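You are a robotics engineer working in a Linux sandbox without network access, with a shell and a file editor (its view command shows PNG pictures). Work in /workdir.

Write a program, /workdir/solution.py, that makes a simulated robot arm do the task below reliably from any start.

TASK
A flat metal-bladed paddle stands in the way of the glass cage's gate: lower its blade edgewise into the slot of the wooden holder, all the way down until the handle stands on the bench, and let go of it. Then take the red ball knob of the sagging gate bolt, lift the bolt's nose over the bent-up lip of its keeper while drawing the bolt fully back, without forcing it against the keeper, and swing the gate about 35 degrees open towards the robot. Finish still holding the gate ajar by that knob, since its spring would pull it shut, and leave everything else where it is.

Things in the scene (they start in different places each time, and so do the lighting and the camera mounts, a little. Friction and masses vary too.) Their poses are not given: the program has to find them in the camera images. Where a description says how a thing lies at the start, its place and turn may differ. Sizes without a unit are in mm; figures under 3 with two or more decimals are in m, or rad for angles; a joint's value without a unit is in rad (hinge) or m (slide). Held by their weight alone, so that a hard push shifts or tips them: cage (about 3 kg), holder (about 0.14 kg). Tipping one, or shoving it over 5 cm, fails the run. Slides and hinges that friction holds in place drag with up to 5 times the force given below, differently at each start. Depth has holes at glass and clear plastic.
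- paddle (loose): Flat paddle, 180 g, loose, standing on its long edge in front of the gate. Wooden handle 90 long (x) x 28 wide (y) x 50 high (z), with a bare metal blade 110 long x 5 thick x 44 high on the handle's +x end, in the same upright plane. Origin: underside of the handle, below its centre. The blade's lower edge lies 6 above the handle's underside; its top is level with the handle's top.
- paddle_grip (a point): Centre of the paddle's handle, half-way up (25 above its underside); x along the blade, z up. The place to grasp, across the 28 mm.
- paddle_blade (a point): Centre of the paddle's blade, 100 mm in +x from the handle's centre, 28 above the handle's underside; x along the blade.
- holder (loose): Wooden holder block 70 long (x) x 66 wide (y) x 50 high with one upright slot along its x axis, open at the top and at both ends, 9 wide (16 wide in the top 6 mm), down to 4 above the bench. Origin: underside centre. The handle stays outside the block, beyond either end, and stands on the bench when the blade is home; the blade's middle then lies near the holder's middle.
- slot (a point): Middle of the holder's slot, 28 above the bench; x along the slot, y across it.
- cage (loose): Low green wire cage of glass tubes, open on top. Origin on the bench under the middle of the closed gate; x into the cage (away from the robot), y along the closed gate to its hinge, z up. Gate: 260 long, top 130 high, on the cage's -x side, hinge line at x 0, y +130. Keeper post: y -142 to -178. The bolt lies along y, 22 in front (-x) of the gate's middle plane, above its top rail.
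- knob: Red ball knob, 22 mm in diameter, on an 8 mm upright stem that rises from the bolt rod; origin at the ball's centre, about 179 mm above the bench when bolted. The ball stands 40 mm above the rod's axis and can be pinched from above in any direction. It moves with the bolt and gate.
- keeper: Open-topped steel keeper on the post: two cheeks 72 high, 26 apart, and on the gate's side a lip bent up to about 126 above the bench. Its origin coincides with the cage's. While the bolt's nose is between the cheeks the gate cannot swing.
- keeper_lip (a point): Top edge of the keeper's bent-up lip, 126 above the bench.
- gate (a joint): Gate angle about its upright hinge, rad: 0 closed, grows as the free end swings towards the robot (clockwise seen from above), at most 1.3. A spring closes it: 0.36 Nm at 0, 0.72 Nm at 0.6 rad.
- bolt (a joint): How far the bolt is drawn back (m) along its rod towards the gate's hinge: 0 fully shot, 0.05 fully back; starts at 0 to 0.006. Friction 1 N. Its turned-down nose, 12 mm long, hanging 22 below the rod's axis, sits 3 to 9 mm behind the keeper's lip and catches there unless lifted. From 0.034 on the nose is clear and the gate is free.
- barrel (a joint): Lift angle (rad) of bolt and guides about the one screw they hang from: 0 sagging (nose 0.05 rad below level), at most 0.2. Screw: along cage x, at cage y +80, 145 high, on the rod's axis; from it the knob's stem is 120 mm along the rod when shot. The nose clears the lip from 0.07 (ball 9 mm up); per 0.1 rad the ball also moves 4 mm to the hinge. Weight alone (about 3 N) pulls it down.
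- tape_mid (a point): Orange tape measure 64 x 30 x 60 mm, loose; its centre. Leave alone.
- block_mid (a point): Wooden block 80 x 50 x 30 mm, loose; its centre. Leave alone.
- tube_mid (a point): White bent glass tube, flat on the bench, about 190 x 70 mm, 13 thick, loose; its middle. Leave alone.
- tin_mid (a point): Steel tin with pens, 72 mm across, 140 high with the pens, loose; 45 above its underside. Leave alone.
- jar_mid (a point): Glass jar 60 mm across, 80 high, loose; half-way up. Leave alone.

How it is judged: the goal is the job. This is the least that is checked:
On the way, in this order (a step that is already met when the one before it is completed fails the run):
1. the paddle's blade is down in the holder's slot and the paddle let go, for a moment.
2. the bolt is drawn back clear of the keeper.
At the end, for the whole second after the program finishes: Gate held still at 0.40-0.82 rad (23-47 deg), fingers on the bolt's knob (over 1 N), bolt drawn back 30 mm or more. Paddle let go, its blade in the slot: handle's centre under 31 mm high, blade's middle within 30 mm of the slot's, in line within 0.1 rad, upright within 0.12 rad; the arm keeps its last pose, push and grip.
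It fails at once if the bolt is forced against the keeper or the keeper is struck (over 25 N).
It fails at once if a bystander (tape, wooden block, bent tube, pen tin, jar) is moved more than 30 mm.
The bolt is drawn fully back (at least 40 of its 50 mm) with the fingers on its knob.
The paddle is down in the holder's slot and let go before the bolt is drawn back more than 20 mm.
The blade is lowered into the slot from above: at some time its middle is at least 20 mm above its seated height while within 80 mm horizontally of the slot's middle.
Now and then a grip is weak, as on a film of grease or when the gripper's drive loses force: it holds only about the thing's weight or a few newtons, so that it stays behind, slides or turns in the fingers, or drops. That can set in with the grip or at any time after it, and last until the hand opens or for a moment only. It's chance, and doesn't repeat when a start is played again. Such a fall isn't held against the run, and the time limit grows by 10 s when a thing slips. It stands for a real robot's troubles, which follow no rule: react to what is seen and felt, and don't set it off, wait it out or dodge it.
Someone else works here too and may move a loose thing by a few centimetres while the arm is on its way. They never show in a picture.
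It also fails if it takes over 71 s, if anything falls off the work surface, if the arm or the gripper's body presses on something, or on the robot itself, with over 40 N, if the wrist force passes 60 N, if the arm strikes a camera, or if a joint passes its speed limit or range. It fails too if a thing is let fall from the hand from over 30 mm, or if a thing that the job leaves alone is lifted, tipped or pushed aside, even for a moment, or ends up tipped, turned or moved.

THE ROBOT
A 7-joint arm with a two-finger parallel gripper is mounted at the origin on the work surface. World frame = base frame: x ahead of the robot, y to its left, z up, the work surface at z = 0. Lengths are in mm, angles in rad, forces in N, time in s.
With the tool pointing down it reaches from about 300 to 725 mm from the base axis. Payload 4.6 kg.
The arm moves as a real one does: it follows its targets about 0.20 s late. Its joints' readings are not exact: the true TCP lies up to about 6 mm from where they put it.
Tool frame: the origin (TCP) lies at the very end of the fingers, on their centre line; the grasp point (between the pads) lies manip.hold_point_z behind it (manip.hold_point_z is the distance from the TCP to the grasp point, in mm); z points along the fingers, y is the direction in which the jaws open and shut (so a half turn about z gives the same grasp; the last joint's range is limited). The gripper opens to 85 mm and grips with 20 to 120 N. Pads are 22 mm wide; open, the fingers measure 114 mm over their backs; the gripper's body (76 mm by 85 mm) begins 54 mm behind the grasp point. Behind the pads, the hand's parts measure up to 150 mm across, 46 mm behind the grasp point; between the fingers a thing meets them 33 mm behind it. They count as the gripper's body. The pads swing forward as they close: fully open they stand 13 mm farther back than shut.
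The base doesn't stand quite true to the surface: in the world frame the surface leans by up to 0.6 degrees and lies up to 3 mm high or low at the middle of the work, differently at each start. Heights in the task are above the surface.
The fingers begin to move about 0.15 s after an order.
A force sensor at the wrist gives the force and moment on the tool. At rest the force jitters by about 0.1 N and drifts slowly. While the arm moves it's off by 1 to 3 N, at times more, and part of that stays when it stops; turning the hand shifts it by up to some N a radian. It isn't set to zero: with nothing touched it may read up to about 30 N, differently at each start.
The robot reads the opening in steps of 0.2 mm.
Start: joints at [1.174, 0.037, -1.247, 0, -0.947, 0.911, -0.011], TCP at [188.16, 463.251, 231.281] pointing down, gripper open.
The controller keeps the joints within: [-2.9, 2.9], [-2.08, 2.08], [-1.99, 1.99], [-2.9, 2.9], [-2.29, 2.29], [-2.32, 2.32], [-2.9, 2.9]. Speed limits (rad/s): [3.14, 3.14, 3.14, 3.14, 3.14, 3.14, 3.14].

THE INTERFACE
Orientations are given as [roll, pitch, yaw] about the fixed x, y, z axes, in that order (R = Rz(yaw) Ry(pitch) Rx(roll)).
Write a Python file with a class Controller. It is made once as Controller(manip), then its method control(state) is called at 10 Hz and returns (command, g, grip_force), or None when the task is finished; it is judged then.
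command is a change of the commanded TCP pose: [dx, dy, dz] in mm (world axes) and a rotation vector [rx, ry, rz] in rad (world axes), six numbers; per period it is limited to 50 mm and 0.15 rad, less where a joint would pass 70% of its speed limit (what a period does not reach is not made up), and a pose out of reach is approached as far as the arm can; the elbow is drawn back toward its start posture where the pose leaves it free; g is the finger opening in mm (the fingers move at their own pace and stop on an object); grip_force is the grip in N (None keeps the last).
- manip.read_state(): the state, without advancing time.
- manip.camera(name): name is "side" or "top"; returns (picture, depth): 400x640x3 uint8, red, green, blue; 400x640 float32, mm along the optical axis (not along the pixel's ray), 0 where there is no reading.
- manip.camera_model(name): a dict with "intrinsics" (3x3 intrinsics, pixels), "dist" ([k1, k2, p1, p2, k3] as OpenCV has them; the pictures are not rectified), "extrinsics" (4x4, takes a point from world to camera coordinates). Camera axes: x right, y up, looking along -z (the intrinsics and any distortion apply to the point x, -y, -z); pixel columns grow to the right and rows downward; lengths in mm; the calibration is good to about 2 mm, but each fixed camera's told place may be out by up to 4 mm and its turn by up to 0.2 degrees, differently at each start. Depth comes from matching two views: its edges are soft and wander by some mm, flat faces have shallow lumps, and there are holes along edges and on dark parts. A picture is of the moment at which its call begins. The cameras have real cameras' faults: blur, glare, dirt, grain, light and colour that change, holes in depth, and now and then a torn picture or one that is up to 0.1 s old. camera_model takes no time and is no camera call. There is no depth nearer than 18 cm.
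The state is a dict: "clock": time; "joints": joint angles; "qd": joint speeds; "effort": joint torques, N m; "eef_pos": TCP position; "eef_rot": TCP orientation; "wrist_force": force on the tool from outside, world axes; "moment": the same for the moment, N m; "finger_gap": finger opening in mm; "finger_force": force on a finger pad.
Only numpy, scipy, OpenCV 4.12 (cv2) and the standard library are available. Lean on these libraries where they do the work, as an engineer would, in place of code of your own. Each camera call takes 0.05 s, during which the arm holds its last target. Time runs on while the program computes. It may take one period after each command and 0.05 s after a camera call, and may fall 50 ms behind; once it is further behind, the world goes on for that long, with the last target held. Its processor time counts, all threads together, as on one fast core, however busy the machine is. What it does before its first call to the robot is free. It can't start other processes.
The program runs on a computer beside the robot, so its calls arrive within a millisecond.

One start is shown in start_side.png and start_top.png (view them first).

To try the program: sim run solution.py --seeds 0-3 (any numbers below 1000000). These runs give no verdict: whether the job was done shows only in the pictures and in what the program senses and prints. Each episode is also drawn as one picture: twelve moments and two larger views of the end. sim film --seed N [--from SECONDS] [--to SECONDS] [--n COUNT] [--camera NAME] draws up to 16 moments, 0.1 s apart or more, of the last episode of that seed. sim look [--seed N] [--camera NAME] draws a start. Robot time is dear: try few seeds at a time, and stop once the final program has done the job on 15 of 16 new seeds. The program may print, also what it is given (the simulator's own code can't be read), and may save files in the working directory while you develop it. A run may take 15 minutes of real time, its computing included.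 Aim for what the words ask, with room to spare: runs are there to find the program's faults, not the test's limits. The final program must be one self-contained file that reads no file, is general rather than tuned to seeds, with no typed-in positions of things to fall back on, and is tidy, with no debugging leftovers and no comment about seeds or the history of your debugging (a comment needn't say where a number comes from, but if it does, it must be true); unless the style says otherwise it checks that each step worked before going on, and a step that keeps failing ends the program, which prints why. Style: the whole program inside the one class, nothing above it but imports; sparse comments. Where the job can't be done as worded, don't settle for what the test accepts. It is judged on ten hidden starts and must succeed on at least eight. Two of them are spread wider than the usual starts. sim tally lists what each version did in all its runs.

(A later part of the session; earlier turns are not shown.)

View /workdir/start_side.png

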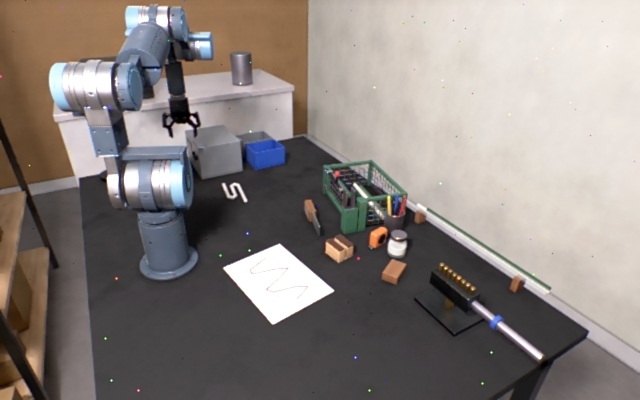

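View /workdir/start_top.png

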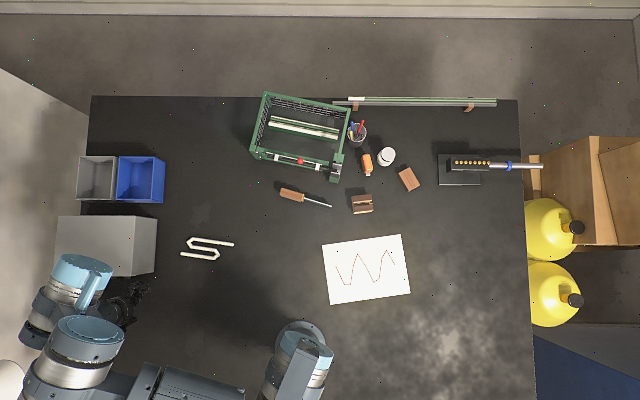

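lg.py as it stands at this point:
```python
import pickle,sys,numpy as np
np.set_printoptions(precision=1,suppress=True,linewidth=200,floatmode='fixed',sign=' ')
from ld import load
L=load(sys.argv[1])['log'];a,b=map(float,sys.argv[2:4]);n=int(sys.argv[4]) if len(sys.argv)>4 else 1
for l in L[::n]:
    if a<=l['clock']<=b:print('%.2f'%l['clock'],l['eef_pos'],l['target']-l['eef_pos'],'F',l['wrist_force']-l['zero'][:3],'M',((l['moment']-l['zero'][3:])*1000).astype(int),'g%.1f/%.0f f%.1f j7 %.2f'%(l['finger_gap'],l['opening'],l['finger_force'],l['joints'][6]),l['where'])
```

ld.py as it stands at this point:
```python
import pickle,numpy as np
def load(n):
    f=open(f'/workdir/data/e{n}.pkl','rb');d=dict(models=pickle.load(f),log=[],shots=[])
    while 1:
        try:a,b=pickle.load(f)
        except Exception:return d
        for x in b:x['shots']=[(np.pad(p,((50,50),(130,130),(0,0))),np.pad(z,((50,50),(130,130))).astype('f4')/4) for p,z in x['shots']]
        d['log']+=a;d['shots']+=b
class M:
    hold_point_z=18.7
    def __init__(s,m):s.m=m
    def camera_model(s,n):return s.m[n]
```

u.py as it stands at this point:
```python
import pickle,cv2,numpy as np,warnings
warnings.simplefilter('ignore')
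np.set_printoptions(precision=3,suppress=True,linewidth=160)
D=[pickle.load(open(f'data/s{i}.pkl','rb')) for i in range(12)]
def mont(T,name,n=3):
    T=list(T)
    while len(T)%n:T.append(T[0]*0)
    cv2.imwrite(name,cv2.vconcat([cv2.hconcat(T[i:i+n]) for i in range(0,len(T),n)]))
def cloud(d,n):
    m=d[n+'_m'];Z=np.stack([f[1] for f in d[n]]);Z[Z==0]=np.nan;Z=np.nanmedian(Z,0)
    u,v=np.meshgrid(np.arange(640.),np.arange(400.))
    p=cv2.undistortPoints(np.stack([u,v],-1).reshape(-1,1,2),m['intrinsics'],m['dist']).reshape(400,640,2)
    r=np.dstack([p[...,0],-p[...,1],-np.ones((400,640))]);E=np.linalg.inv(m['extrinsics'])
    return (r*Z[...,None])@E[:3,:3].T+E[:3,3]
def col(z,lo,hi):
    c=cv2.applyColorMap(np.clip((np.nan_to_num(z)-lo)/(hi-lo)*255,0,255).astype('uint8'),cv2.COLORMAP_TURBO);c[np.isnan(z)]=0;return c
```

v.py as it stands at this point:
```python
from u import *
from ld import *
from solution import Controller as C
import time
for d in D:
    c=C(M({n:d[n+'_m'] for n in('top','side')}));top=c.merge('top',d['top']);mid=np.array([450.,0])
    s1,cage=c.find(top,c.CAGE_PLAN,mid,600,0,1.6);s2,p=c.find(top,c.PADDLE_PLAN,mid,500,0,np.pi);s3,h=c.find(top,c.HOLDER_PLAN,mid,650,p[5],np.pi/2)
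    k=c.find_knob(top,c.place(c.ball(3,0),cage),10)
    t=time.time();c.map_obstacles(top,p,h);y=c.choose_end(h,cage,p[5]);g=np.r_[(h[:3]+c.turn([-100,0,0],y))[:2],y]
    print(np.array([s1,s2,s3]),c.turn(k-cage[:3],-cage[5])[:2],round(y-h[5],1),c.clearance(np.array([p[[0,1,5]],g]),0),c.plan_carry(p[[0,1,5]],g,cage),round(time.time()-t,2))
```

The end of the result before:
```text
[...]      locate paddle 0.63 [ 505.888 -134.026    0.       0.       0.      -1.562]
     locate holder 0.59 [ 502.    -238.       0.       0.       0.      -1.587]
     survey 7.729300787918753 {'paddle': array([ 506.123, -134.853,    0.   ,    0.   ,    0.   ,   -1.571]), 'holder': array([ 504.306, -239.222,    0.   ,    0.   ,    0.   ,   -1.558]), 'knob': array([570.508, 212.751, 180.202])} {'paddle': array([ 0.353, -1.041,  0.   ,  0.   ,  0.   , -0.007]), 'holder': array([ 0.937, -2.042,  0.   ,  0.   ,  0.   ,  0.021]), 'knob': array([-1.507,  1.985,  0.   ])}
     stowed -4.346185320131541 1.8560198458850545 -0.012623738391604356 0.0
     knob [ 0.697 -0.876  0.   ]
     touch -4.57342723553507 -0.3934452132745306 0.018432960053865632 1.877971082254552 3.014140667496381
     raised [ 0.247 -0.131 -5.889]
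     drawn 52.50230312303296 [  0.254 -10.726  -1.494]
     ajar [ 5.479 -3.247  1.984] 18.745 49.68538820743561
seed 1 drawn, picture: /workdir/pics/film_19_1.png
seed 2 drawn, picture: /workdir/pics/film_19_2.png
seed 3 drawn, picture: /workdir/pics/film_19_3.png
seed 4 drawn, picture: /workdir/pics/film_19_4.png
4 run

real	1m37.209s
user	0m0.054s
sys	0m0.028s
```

```bash
cd /workdir; python3 lg.py 1 13.5 20 2 | cut -c1-130; echo; python3 lg.py 4 14 23 1 | cut -c1-130; echo; python3 lg.py 2 42 49 3; python3 -c "
from ld import *
for l in load(2)['log'][-60::6]:print(l['joints'].round(2),l['eef_rot'].round(2),l['yaw'])"
cat > v.py <<'E'
import cv2,numpy as np
from ld import *
from work import Controller as C
from u import col,mont
T=[]
for n in (1,2,3,4):
  d=load(n);c=C(M(d['models']))
  for s in d['shots']:
    v=c.merge(s['name'],s['shots'])
    if 'wanted' in s:
      held=c.fit(v,c.HELD,s['wanted'],(5,5,2,0,.03,.004),under=[(c.HOLDER,s['holder'])])
      u,w=c.project(v,c.place([70,0,0],held))[0].astype(int);lo=np.array([u-35,w-35]);sl=np.s_[w-35:w+35,u-35:u+35]
      im=v['pictures'].mean(0)[sl][...,::-1];im=cv2.resize((im*255/np.percentile(im,99.5)).clip(0,255).astype('uint8'),None,fx=7,fy=7,interpolation=cv2.INTER_CUBIC)
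      b=im.copy();h=cv2.resize(col(v['height'][sl],0,160),None,fx=7,fy=7,interpolation=0)
      P=((c.project(v,c.corners(c.HELD,held))-lo+.5)*7).reshape(-1,8,2).astype('i4')
      for p in P:
        for f in c.FACES:cv2.polylines(b,[p[list(f)]],True,(0,255,0))
      T+=[im,b,h];break
mont(T,'a.png',3)
E
python3 v.py
```

View /workdir/a.png

```text
13.62 [ 450.1 -170.2   72.8] [  6.4 -80.0  -0.1] F [-0.5 -0.6 -2.3] M [ 10  20   0] g27.2/0 f68.8 j7 1.19 stow_paddle/carry_paddle
13.82 [ 454.6 -225.6   72.8] [  5.7 -70.2  -0.1] F [ 0.9 -1.5 -3.4] M [ 8  7 -2] g27.2/0 f68.8 j7 1.09 stow_paddle/carry_paddle/mo
14.02 [ 458.5 -274.7   72.7] [  4.9 -57.3  -0.1] F [-0.0 -1.1 -3.0] M [-4 18 -2] g27.2/0 f68.8 j7 1.00 stow_paddle/carry_paddle/mo
14.22 [ 461.6 -315.1   72.5] [  3.9 -41.9   0.0] F [-0.5 -0.9 -1.6] M [  0  14 -11] g27.2/0 f68.8 j7 0.94 stow_paddle/carry_paddle
14.42 [ 463.9 -345.0   72.3] [  2.7 -24.8   0.2] F [-0.6 -0.3 -2.8] M [-2 16 -5] g27.2/0 f68.8 j7 0.89 stow_paddle/carry_paddle/mo
14.62 [ 465.9 -363.4   72.5] [ 0.9 -8.0 -0.0] F [-0.1  0.0 -2.3] M [-15  13  -6] g27.2/0 f68.8 j7 0.87 stow_paddle/aim_blade/move
14.82 [ 466.6 -369.9   72.6] [ 0.2 -1.6 -0.1] F [-0.2 -0.3 -2.3] M [ 7 22 -7] g27.2/0 f68.8 j7 0.86 stow_paddle/aim_blade/settle
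15.45 [ 466.9 -371.3   72.5] [  0.4  -2.9 -10.5] F [-0.2 -0.2 -2.0] M [ 27  18   0] g27.2/0 f68.8 j7 0.86 stow_paddle/aim_blade/mo
15.65 [ 467.6 -373.2   67.4] [-0.1 -1.9 -8.9] F [-0.4 -0.0 -2.3] M [ 13  12 -11] g27.2/0 f68.8 j7 0.85 stow_paddle/aim_blade/settl
15.85 [ 467.4 -374.5   60.2] [ 0.0 -0.5 -1.7] F [-0.2  0.0 -2.1] M [ 12  23 -12] g27.2/0 f68.8 j7 0.85 stow_paddle/aim_blade/settl
16.05 [ 467.6 -374.9   58.9] [-0.1 -0.2 -0.4] F [-0.3 -0.0 -2.2] M [23 24 -7] g27.2/0 f68.8 j7 0.85 stow_paddle/insert_blade/tare/
16.25 [ 467.7 -375.1   58.7] [-0.3 -0.0 -1.1] F [-0.1 -0.1 -0.1] M [  7 -10   1] g27.2/0 f68.8 j7 0.85 stow_paddle/insert_blade/pr
16.45 [ 467.9 -375.2   58.3] [-0.4  0.2 -2.5] F [ 0.1 -0.1  0.1] M [  1 -10  10] g27.2/0 f68.8 j7 0.85 stow_paddle/insert_blade/pr
16.65 [ 467.7 -375.1   56.7] [-0.2 -0.0 -2.7] F [ 0.0 -0.0  0.1] M [ 12   5   5] g27.2/0 f68.8 j7 0.85 stow_paddle/insert_blade/pr
16.85 [ 467.5 -374.9   54.9] [-0.0 -0.2 -2.6] F [-0.0 -0.1 -0.1] M [ 4 -5  5] g27.2/0 f68.8 j7 0.85 stow_paddle/insert_blade/probe
17.05 [ 467.2 -374.7   53.1] [ 0.2 -0.4 -2.6] F [ 0.0 -0.1  0.1] M [ 5 -7  5] g27.2/0 f68.8 j7 0.85 stow_paddle/insert_blade/probe
17.25 [ 467.4 -374.8   51.4] [ 0.1 -0.2 -2.6] F [ 0.1  0.0 -0.1] M [ 7  0  4] g27.2/0 f68.8 j7 0.85 stow_paddle/insert_blade/probe
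17.45 [ 467.5 -374.9   49.7] [-0.0 -0.2 -2.6] F [-0.0  0.1  0.3] M [ 3 -4  7] g27.2/0 f68.8 j7 0.85 stow_paddle/insert_blade/probe
17.65 [ 467.5 -374.9   47.9] [-0.1 -0.1 -2.6] F [-0.1 -0.2 -0.1] M [ 0  0 -6] g27.2/0 f68.8 j7 0.85 stow_paddle/insert_blade/probe
17.85 [ 467.5 -374.9   46.1] [-0.1 -0.1 -2.6] F [ 0.3  0.1  0.2] M [-1  5  7] g27.2/0 f68.8 j7 0.85 stow_paddle/insert_blade/probe
18.05 [ 467.5 -374.9   44.4] [-0.1 -0.1 -2.6] F [ 0.1  0.1  0.1] M [ 0  2  3] g27.2/0 f68.8 j7 0.85 stow_paddle/insert_blade/probe
18.25 [ 467.5 -374.9   42.6] [-0.1 -0.1 -2.7] F [ 0.3 -0.3  0.3] M [ 0  1  6] g27.2/0 f68.8 j7 0.85 stow_paddle/insert_blade/probe
18.45 [ 467.5 -374.9   40.8] [-0.1 -0.1 -2.6] F [-0.3  0.1  0.1] M [ 1 -3  1] g27.2/0 f68.8 j7 0.85 stow_paddle/insert_blade/probe
18.65 [ 467.5 -374.9   39.1] [-0.1 -0.1 -2.6] F [ 0.0  0.0 -0.1] M [ 1 -6  3] g27.2/0 f68.8 j7 0.85 stow_paddle/insert_blade/probe
18.85 [ 467.5 -374.9   37.3] [-0.1 -0.1 -0.9] F [ 0.4  0.2  0.2] M [  7   6  17] g27.2/0 f68.8 j7 0.85 stow_paddle/insert_blade/wa
19.05 [ 467.5 -374.9   36.6] [-0.1 -0.1 -0.2] F [ 0.2  0.1 -0.1] M [ 3 -5 -6] g27.2/0 f68.8 j7 0.85 stow_paddle/insert_blade/wait
19.25 [ 467.6 -375.0   36.6] [ 0.5 -0.1 -0.1] F [ 0.2 -0.4  0.4] M [ -2 -11   3] g27.2/0 f68.8 j7 0.85 stow_paddle/insert_blade
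19.45 [ 467.4 -374.8   36.0] [ 1.3 -0.2  0.4] F [ 0.2 -0.5  0.1] M [ 1 -6  6] g27.2/0 f68.8 j7 0.85 stow_paddle/insert_blade
19.65 [ 468.0 -375.2   36.1] [ 1.2  0.2  0.3] F [-0.6 -0.1 -0.1] M [ 18 120 -52] g27.2/0 f68.8 j7 0.85 stow_paddle/insert_blade
19.85 [ 468.9 -375.1   36.4] [ 1.0  0.1  0.1] F [-0.9 -0.3 -0.2] M [ -1 171 -55] g27.2/0 f68.8 j7 0.85 stow_paddle/insert_blade

14.18 [ 495.6 -159.1   80.0] [  3.2  -2.6 -10.6] F [-0.1 -0.0 -1.5] M [-11  11   0] g27.1/0 f68.7 j7 1.25 stow_paddle/aim_blade/mo
14.28 [ 495.8 -159.4   78.4] [  4.0  -3.1 -12.6] F [-0.4 -0.1 -1.7] M [  2  37  14] g27.1/0 f68.7 j7 1.25 stow_paddle/aim_blade/mo
14.38 [ 497.8 -160.6   74.8] [ 2.0 -1.9 -8.9] F [-0.0 -0.2 -1.3] M [-25   0   6] g27.1/0 f68.7 j7 1.25 stow_paddle/aim_blade/settl
14.48 [ 499.1 -161.6   70.4] [ 0.7 -0.9 -4.5] F [ 0.2 -0.6 -1.3] M [-12   3   4] g27.1/0 f68.7 j7 1.25 stow_paddle/aim_blade/settl
14.58 [ 499.6 -162.1   67.8] [ 0.3 -0.4 -1.9] F [ 0.1 -0.2 -1.4] M [-31  14   2] g27.1/0 f68.7 j7 1.25 stow_paddle/aim_blade/settl
14.68 [ 499.8 -162.3   66.8] [ 0.0 -0.2 -0.9] F [ 0.0  0.1 -1.8] M [-19  11   7] g27.1/0 f68.7 j7 1.25 stow_paddle/insert_blade/ta
14.78 [ 500.0 -162.3   66.5] [-0.1 -0.2 -0.6] F [ 0.1 -0.3 -1.8] M [-28   3   0] g27.1/0 f68.7 j7 1.25 stow_paddle/insert_blade/ta
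14.88 [ 500.0 -162.3   66.3] [-0.1 -0.1 -0.4] F [ 0.0  0.1  0.0] M [ 9  3  8] g27.1/0 f68.7 j7 1.25 stow_paddle/insert_blade/move
14.98 [ 500.0 -162.4   66.2] [-0.1 -0.1 -1.2] F [ 0.1 -0.1  0.0] M [ 7  1  7] g27.1/0 f68.7 j7 1.25 stow_paddle/insert_blade/probe
15.08 [ 500.0 -162.3   66.1] [-0.1 -0.1 -2.0] F [-0.1 -0.2  0.2] M [ 0 -7  4] g27.1/0 f68.7 j7 1.25 stow_paddle/insert_blade/probe
15.18 [ 500.0 -162.3   65.7] [-0.1 -0.1 -2.5] F [-0.3 -0.2 -0.1] M [  0  10   6] g27.1/0 f68.7 j7 1.25 stow_paddle/insert_blade/pr
15.28 [ 500.0 -162.4   65.0] [-0.1 -0.1 -2.6] F [ 0.1 -0.2  0.3] M [-9  5  8] g27.1/0 f68.7 j7 1.25 stow_paddle/insert_blade/probe
15.38 [ 500.0 -162.3   64.2] [-0.1 -0.2 -2.7] F [ 0.2  0.1  0.3] M [ 12   1   4] g27.1/0 f68.7 j7 1.25 stow_paddle/insert_blade/pr
15.48 [ 500.0 -162.3   63.3] [-0.1 -0.2 -2.7] F [-0.5 -0.0  0.2] M [ -8   2 -12] g27.1/0 f68.7 j7 1.25 stow_paddle/insert_blade/pr
15.58 [ 500.0 -162.3   62.4] [-0.1 -0.2 -2.7] F [-0.1  0.0  0.1] M [ 4  3  9] g27.1/0 f68.7 j7 1.25 stow_paddle/insert_blade/probe
15.68 [ 500.0 -162.3   61.6] [-0.1 -0.2 -2.7] F [-0.1 -0.1  0.3] M [ 12   5   6] g27.1/0 f68.7 j7 1.25 stow_paddle/insert_blade/pr
15.78 [ 500.0 -162.3   60.7] [-0.1 -0.2 -2.7] F [-0.2 -0.0  0.2] M [  0   4  14] g27.1/0 f68.7 j7 1.25 stow_paddle/insert_blade/pr
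15.88 [ 500.0 -162.3   59.8] [-0.1 -0.2 -2.7] F [-0.2 -0.5  0.4] M [-2 16 10] g27.1/0 f68.7 j7 1.25 stow_paddle/insert_blade/probe
15.98 [ 500.0 -162.3   58.9] [-0.1 -0.2 -2.7] F [-0.1 -0.1 -0.0] M [ 1  4  9] g27.1/0 f68.7 j7 1.25 stow_paddle/insert_blade/probe
16.08 [ 500.0 -162.3   58.0] [-0.1 -0.2 -2.7] F [-0.3 -0.0  0.2] M [  1  10   4] g27.1/0 f68.7 j7 1.25 stow_paddle/insert_blade/pr
16.18 [ 500.0 -162.3   57.2] [-0.1 -0.2 -2.7] F [-0.4  0.2  0.1] M [-1 16 10] g27.1/0 f68.7 j7 1.25 stow_paddle/insert_blade/probe
16.28 [ 500.0 -162.3   56.3] [-0.1 -0.2 -2.8] F [-0.2  0.0 -0.1] M [-3 10 13] g27.1/0 f68.7 j7 1.25 stow_paddle/insert_blade/probe
16.38 [ 500.0 -162.3   55.4] [-0.1 -0.2 -2.7] F [-0.2 -0.1 -0.1] M [  1   6  12] g27.1/0 f68.7 j7 1.25 stow_paddle/insert_blade/pr
16.48 [ 500.0 -162.3   54.5] [-0.1 -0.2 -2.8] F [-0.4  0.1  0.4] M [-2 11  5] g27.1/0 f68.7 j7 1.25 stow_paddle/insert_blade/probe
16.58 [ 500.1 -162.3   53.9] [-0.3 -0.1  0.0] F [-1.0  1.2  7.5] M [-88 199 -54] g27.1/0 f69.5 j7 1.25 stow_paddle/insert_blade/pr
16.68 [ 500.4 -162.4   53.6] [-0.5 -0.0  0.3] F [-2.0  2.3 13.1] M [-239  409 -118] g27.1/0 f70.3 j7 1.25 stow_paddle/insert_blade
16.78 [ 500.4 -162.4   53.6] [-0.6 -0.0  0.3] F [-2.1  2.2 13.1] M [-258  396 -114] g27.1/0 f70.3 j7 1.25 stow_paddle/insert_blade
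16.88 [ 500.4 -162.4   53.6] [-0.6 -0.0  0.3] F [-2.4  2.3 13.1] M [-262  400 -122] g27.1/0 f70.3 j7 1.25 stow_paddle/insert_blade
16.98 [ 500.4 -162.4   53.6] [-0.5 -0.0  2.3] F [-2.1  2.1 13.2] M [-259  387 -119] g27.1/0 f70.3 j7 1.25 stow_paddle/insert_blade
17.08 [ 500.4 -162.4   53.7] [-0.6 -0.0  4.2] F [-2.4  1.9 12.0] M [-286  458 -130] g27.1/0 f70.3 j7 1.25 stow_paddle/insert_blade
17.18 [ 500.5 -162.5   54.2] [ 0.7  0.0  3.7] F [-0.2 -0.3  2.0] M [-199    7   -4] g27.1/0 f69.1 j7 1.25 stow_paddle/insert_blade
17.28 [ 499.9 -162.3   55.3] [ 2.6 -0.2  2.6] F [-0.3  0.3  0.3] M [ 17  24   5] g27.1/0 f68.9 j7 1.25 stow_paddle/insert_blade/mo
17.38 [ 500.5 -162.5   57.0] [ 2.0  0.0  0.9] F [-0.1  0.1  0.4] M [ 4 -3 -1] g27.1/0 f68.9 j7 1.25 stow_paddle/insert_blade/settl
17.48 [ 501.3 -162.7   57.9] [ 1.3  0.2  0.0] F [ 0.1 -0.1  0.0] M [-4  2 -3] g27.1/0 f68.9 j7 1.25 stow_paddle/insert_blade/settl
17.58 [ 501.7 -162.6   58.0] [ 0.9  0.1 -0.9] F [-0.5  0.2 -0.1] M [-13 113 -58] g27.1/0 f68.8 j7 1.25 stow_paddle/insert_blade/pr
17.68 [ 502.2 -162.5   58.0] [ 0.4  0.0 -1.8] F [-0.3  0.1 -0.0] M [-12  90 -53] g27.1/0 f68.8 j7 1.25 stow_paddle/insert_blade/pr
17.78 [ 502.3 -162.4   57.7] [ 0.2 -0.1 -2.5] F [-0.5  0.0  0.1] M [-16 113 -58] g27.1/0 f68.8 j7 1.25 stow_paddle/insert_blade/pr
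17.88 [ 502.5 -162.3   57.4] [ 0.1 -0.1 -3.0] F [-0.7  0.2  0.0] M [ -7 127 -59] g27.1/0 f68.8 j7 1.25 stow_paddle/insert_blade/pr
17.98 [ 502.8 -162.4   56.8] [-0.3 -0.1 -3.3] F [-0.9 -0.0  0.3] M [-17 209 -70] g27.1/0 f68.8 j7 1.25 stow_paddle/insert_blade/pr
18.08 [ 502.8 -162.4   55.8] [-0.2 -0.1 -3.2] F [-0.9 -0.1  0.4] M [-24 233 -81] g27.1/0 f68.8 j7 1.25 stow_paddle/insert_blade/pr
18.18 [ 502.7 -162.3   54.7] [-0.1 -0.2 -3.0] F [-1.3 -0.3  0.4] M [-28 239 -77] g27.1/0 f68.8 j7 1.25 stow_paddle/insert_blade/pr
18.28 [ 502.7 -162.2   54.0] [-0.2 -0.2  0.0] F [-3.2  3.1  9.6] M [ 149  659 -169] g27.1/0 f69.9 j7 1.25 stow_paddle/insert_blade
18.38 [ 502.8 -162.2   53.7] [-0.2 -0.3  0.2] F [-5.3  4.3 16.1] M [ 106 1050 -239] g27.1/0 f70.8 j7 1.25 stow_paddle/insert_blade
18.48 [ 502.8 -162.2   53.7] [-0.2 -0.3  0.2] F [-5.2  4.0 15.8] M [  64 1051 -239] g27.1/0 f70.8 j7 1.25 stow_paddle/insert_blade
18.58 [ 502.8 -162.2   53.7] [-0.2 -0.3  0.2] F [-5.0  4.0 16.2] M [  64 1039 -238] g27.1/0 f70.8 j7 1.25 stow_paddle/insert_blade
18.68 [ 502.8 -162.2   53.7] [-0.2 -0.3  2.2] F [-5.1  3.9 16.0] M [  73 1033 -228] g27.1/0 f70.8 j7 1.25 stow_paddle/insert_blade
18.78 [ 502.8 -162.2   53.8] [-0.3 -0.3  4.2] F [-5.3  2.7 13.2] M [ -66 1051 -256] g27.1/0 f70.5 j7 1.25 stow_paddle/insert_blade
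18.88 [ 502.9 -162.2   54.3] [-3.0 -0.2  3.7] F [-2.5 -0.9  2.6] M [-258  460 -137] g27.1/0 f69.1 j7 1.25 stow_paddle/insert_blade
18.98 [ 502.7 -162.2   55.5] [-5.5 -0.3  2.5] F [-0.7 -0.4 -0.2] M [  3 165 -51] g27.1/0 f68.7 j7 1.25 stow_paddle/insert_blade/mo
19.08 [ 502.1 -162.1   57.5] [-5.0 -0.4  0.5] F [ 0.5 -0.2  0.2] M [ -3 -21   3] g27.1/0 f68.8 j7 1.25 stow_paddle/insert_blade/se
19.18 [ 499.9 -162.0   58.3] [-2.7 -0.5 -0.3] F [-0.2  0.3 -0.2] M [ 15  14   5] g27.1/0 f68.8 j7 1.25 stow_paddle/insert_blade/se
19.28 [ 498.4 -162.0   58.3] [-1.2 -0.4 -0.3] F [-0.2 -0.1 -0.2] M [ 5  8  9] g27.1/0 f68.8 j7 1.25 stow_paddle/insert_blade/settl
19.38 [ 497.8 -162.2   58.3] [-0.6 -0.3 -1.2] F [-0.1 -0.1  0.1] M [-9  1  2] g27.1/0 f68.8 j7 1.25 stow_paddle/insert_blade/probe
19.48 [ 497.5 -162.2   58.2] [-0.4 -0.3 -2.0] F [ 0.0 -0.1  0.0] M [-1  9 -1] g27.1/0 f68.8 j7 1.25 stow_paddle/insert_blade/probe
19.58 [ 497.4 -162.2   57.8] [-0.2 -0.2 -2.5] F [-0.0 -0.1 -0.1] M [ 2 -7  9] g27.1/0 f68.8 j7 1.25 stow_paddle/insert_blade/probe
19.68 [ 497.2 -162.2   57.3] [-0.0 -0.2 -2.9] F [ 0.0 -0.1  0.3] M [ 7  4  8] g27.1/0 f68.8 j7 1.25 stow_paddle/insert_blade/probe
19.78 [ 497.0 -162.2   56.6] [ 0.2 -0.3 -3.1] F [-0.3  0.3  0.0] M [  6   7  11] g27.1/0 f68.8 j7 1.25 stow_paddle/insert_blade/pr
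19.88 [ 497.0 -162.2   55.7] [ 0.1 -0.3 -3.0] F [ 0.1 -0.2  0.2] M [-3  1 -7] g27.1/0 f68.8 j7 1.25 stow_paddle/insert_blade/probe
19.98 [ 497.1 -162.2   54.7] [ 0.0 -0.2 -2.9] F [ 0.0  0.2  0.0] M [-4  0  3] g27.1/0 f68.8 j7 1.25 stow_paddle/insert_blade/probe
20.08 [ 497.2 -162.3   53.7] [-0.0 -0.2 -2.8] F [ 0.1 -0.0 -0.1] M [ 0  9  3] g27.1/0 f68.8 j7 1.25 stow_paddle/insert_blade/probe
20.18 [ 497.2 -162.3   52.8] [-0.0 -0.2 -2.8] F [ 0.1 -0.0  0.3] M [ 3  6  4] g27.1/0 f68.8 j7 1.25 stow_paddle/insert_blade/probe
20.28 [ 497.2 -162.3   51.9] [-0.1 -0.2 -2.8] F [ 0.0 -0.0  0.4] M [  7  10   5] g27.1/0 f68.8 j7 1.25 stow_paddle/insert_blade/pr
20.38 [ 497.3 -162.3   51.1] [-0.1 -0.2 -2.8] F [ 0.2  0.1 -0.1] M [ 13   9   6] g27.1/0 f68.8 j7 1.25 stow_paddle/insert_blade/pr
20.48 [ 497.3 -162.3   50.2] [-0.1 -0.2 -2.8] F [ 0.0 -0.2  0.4] M [ 8  1 -8] g27.1/0 f68.8 j7 1.25 stow_paddle/insert_blade/probe
20.58 [ 497.3 -162.3   49.3] [-0.1 -0.2 -2.7] F [-0.1 -0.3  0.1] M [  0   6  16] g27.1/0 f68.8 j7 1.25 stow_paddle/insert_blade/pr
20.68 [ 497.3 -162.3   48.4] [-0.1 -0.2 -2.7] F [-0.4 -0.2  0.2] M [11 12 -2] g27.1/0 f68.8 j7 1.25 stow_paddle/insert_blade/probe
20.78 [ 497.2 -162.3   47.5] [-0.1 -0.2 -2.7] F [-0.2  0.0 -0.0] M [ 4  3  7] g27.1/0 f68.8 j7 1.25 stow_paddle/insert_blade/probe
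20.88 [ 497.3 -162.3   46.6] [-0.1 -0.2 -2.7] F [-0.2  0.1  0.1] M [  9  10   4] g27.1/0 f68.8 j7 1.25 stow_paddle/insert_blade/pr
20.98 [ 497.3 -162.3   45.7] [-0.1 -0.2 -1.9] F [-0.1  0.0  0.2] M [  5  20   4] g27.1/0 f68.8 j7 1.25 stow_paddle/insert_blade/wa
21.08 [ 497.3 -162.3   44.9] [-0.1 -0.2 -1.0] F [-0.3  0.2 -0.1] M [  7  14   0] g27.1/0 f68.8 j7 1.25 stow_paddle/insert_blade/wa
21.18 [ 497.3 -162.3   44.4] [-0.1 -0.2 -0.5] F [-0.2  0.1  0.2] M [  3  14   3] g27.1/0 f68.8 j7 1.25 stow_paddle/insert_blade/wa
21.28 [ 497.3 -162.3   44.2] [-0.1 -0.2 -0.3] F [-0.3  0.3  0.0] M [  4   6  10] g27.1/0 f68.8 j7 1.25 stow_paddle/insert_blade/wa
21.38 [ 497.3 -162.3   44.1] [ 0.2 -0.2 -0.3] F [-0.1  0.1  0.2] M [  7  14  13] g27.1/0 f68.8 j7 1.25 stow_paddle/insert_blade
21.48 [ 497.3 -162.3   44.1] [ 0.5 -0.2 -0.2] F [-0.3  0.3  0.2] M [ 3  6  7] g27.1/0 f68.8 j7 1.25 stow_paddle/insert_blade
21.58 [ 497.3 -162.3   43.9] [ 0.8 -0.2 -0.1] F [-0.7  0.2  0.2] M [ 4  0  3] g27.1/0 f68.8 j7 1.25 stow_paddle/insert_blade
21.68 [ 497.3 -162.3   43.6] [ 1.1 -0.2  0.3] F [-0.3  0.4  0.4] M [ 11  11   2] g27.1/0 f68.8 j7 1.25 stow_paddle/insert_blade
21.78 [ 497.6 -162.4   43.5] [ 1.1 -0.1  0.4] F [-0.3  0.2  0.1] M [  1  12   4] g27.1/0 f68.8 j7 1.25 stow_paddle/insert_blade
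21.88 [ 498.1 -162.6   43.7] [ 0.8  0.1  0.1] F [-0.3 -0.1  0.2] M [  5  10   8] g27.1/0 f68.8 j7 1.25 stow_paddle/insert_blade
21.98 [ 498.4 -162.7   43.9] [ 0.9  0.2  0.0] F [-0.4  0.1  0.5] M [-3  1 -6] g27.1/0 f68.8 j7 1.25 stow_paddle/insert_blade
22.08 [ 498.7 -162.6   44.0] [ 0.8  0.1 -0.1] F [-0.3  0.2  0.4] M [  3   1  10] g27.1/0 f68.8 j7 1.25 stow_paddle/insert_blade
22.18 [ 499.0 -162.4   44.0] [ 0.9 -0.0 -0.1] F [-1.0  0.1  0.1] M [-46 203 -59] g27.1/0 f68.8 j7 1.25 stow_paddle/insert_blade
22.28 [ 499.2 -162.4   44.0] [ 1.0 -0.1 -0.1] F [-1.0  0.0 -0.2] M [-34 211 -72] g27.1/0 f68.8 j7 1.25 stow_paddle/insert_blade
22.38 [ 499.6 -162.3   44.0] [ 0.8 -0.1 -0.2] F [-0.4 -0.1 -0.0] M [  5 182 -59] g27.1/0 f68.8 j7 1.25 stow_paddle/insert_blade
22.48 [ 500.0 -162.3   44.0] [ 0.8 -0.2 -0.2] F [-0.9  0.3 -0.0] M [  3 182 -56] g27.1/0 f68.8 j7 1.25 stow_paddle/insert_blade
22.58 [ 500.3 -162.3   44.0] [ 0.8 -0.2 -0.2] F [-0.9 -0.1 -0.2] M [ 13 175 -54] g27.1/0 f68.8 j7 1.25 stow_paddle/insert_blade
22.68 [ 500.6 -162.3   44.1] [ 0.8 -0.2 -0.2] F [-0.9 -0.1 -0.3] M [ 33 173 -64] g27.1/0 f68.8 j7 1.25 stow_paddle/insert_blade
22.78 [ 500.9 -162.3   44.1] [ 0.8 -0.2 -0.2] F [-1.2  0.1 -0.2] M [ 18 179 -65] g27.1/0 f68.8 j7 1.25 stow_paddle/insert_blade
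22.88 [ 501.2 -162.3   44.1] [ 0.8 -0.2 -0.2] F [-0.9 -0.1 -0.0] M [ 24 177 -49] g27.1/0 f68.8 j7 1.25 stow_paddle/insert_blade
22.98 [ 501.5 -162.3   44.1] [ 0.7 -0.2 -0.2] F [-0.9 -0.2 -0.5] M [ 22 174 -60] g27.1/0 f68.8 j7 1.25 stow_paddle/insert_blade

42.05 [ 458.2 -354.3  179.6] [-1.2  0.7 42.6] F [-0.5  0.3  2.4] M [ 3 -6  1] g46.0/46 f0.0 j7 1.13 stow_paddle/move
42.60 [ 457.0 -353.3  221.9] [-0.0 -0.2  0.3] F [ 0.2 -0.1  1.6] M [ 7 -6  0] g49.7/50 f0.0 j7 1.13 recover/release/wait
42.90 [ 456.8 -353.2  222.1] [ 0.2 -0.4  0.1] F [ 0.2 -0.1  1.5] M [  2   0  11] g50.0/50 f0.0 j7 1.13 recover/travel/move
43.20 [ 456.8 -351.6  222.6] [-6.7 33.1 -0.2] F [ 0.1 -0.7  2.1] M [-42 -17  14] g50.0/50 f0.0 j7 1.13 recover/travel/move
43.50 [ 449.3 -310.8  223.0] [-17.7  86.0  -0.0] F [-0.0 -1.3  1.8] M [-37 -19   3] g50.0/50 f0.0 j7 1.18 recover/travel/move
43.80 [ 432.2 -216.8  224.3] [-24.4 112.5  -0.6] F [ 1.4  1.2  1.5] M [-16  -3  -1] g50.0/50 f0.0 j7 1.32 recover/travel/move
44.10 [409.5 -98.6 224.8] [-22.8 101.2  -0.5] F [ 0.7 -0.5  2.5] M [ 10 -10   0] g50.0/50 f0.0 j7 1.55 recover/travel/move
44.40 [ 388.4    3.2  224.9] [-13.0  56.4  -0.3] F [-1.5  0.7  1.8] M [ 48   3   3] g50.0/50 f0.0 j7 1.79 recover/travel/move
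44.70 [ 376.5   55.9  225.0] [-9.0 23.0 -0.2] F [ 0.0  0.6  1.2] M [29  0 -4] g50.0/50 f0.0 j7 1.93 recover/travel/move
45.00 [ 365.0   85.2  224.9] [-31.8  67.2   0.3] F [-0.0 -1.7  0.5] M [-37 -29   4] g50.0/50 f0.0 j7 2.01 recover/travel/move
45.30 [ 331.5  160.2  225.3] [-50.1 103.2   0.6] F [ 0.3  1.3  1.5] M [ -8 -50   0] g50.0/50 f0.0 j7 2.23 recover/travel/move
45.60 [ 281.9  268.4  225.8] [-52.3 105.9   0.8] F [-1.2 -0.8  0.5] M [ 3  5 -8] g50.0/50 f0.0 j7 2.54 recover/travel/move
45.90 [ 231.6  375.1  226.8] [-36.4  72.9   0.3] F [-1.4 -0.5  1.9] M [ 35  22   3] g50.0/50 f0.0 j7 2.80 recover/travel/move
46.20 [ 207.2  439.4  226.5] [-19.2  23.8   0.6] F [ 0.3  0.7  1.8] M [49 -2  9] g50.0/50 f0.0 j7 2.89 recover/settle
46.50 [ 204.3  454.0  226.9] [-16.2   9.1   0.2] F [ 0.1 -0.1  1.7] M [ 15 -23   3] g50.0/50 f0.0 j7 2.90 recover/settle
46.80 [ 204.1  455.3  227.0] [-16.0   7.9   0.1] F [-0.1 -0.1  1.6] M [ 10 -20   3] g50.0/50 f0.0 j7 2.90 recover/settle
47.10 [ 204.0  455.5  227.0] [-15.9   7.7   0.1] F [-0.1 -0.1  1.4] M [  8 -29   1] g50.0/50 f0.0 j7 2.90 recover/settle
47.40 [ 204.0  455.5  227.0] [ 0.0  0.0  0.0] F [ 0.1 -0.2  1.6] M [ -4 -19   7] g50.0/50 f0.0 j7 2.90 
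[-0.67  0.37 -1.36  0.   -0.73  0.67  1.13] [-3.14 -0.   -1.8 ] -1.7961542830098534
[-0.67  0.3  -1.22  0.   -0.8   0.83  1.13] [-3.14 -0.   -1.8 ] -1.7961542830098534
[-0.67  0.28 -1.03  0.   -0.82  1.01  1.13] [ 3.14  0.   -1.8 ] -1.7961542830098534
[-0.66  0.26 -1.05  0.   -0.83  1.    1.14] [-3.14 -0.   -1.8 ] -1.7961542830098534
[-0.41 -0.08 -1.37  0.   -1.01  0.85  1.39] [-3.14  0.   -1.8 ] -1.7961542830098534
[ 0.06 -0.32 -1.55  0.   -1.14  0.78  1.85] [-3.14  0.   -1.8 ] -1.7961542830098534
[ 0.27 -0.36 -1.57  0.   -1.16  0.77  2.07] [ 3.14 -0.   -1.8 ] -1.7961542830098534
[ 0.84 -0.25 -1.5   0.   -1.1   0.8   2.64] [ 3.14 -0.   -1.8 ] -1.7961542830098534
[ 1.12  0.   -1.3   0.01 -0.91  0.93  2.9 ] [ 3.13  0.   -1.78] -1.7961542830098534
[ 1.12  0.01 -1.29  0.02 -0.89  0.94  2.9 ] [ 3.13  0.   -1.77] -1.7961542830098534
```

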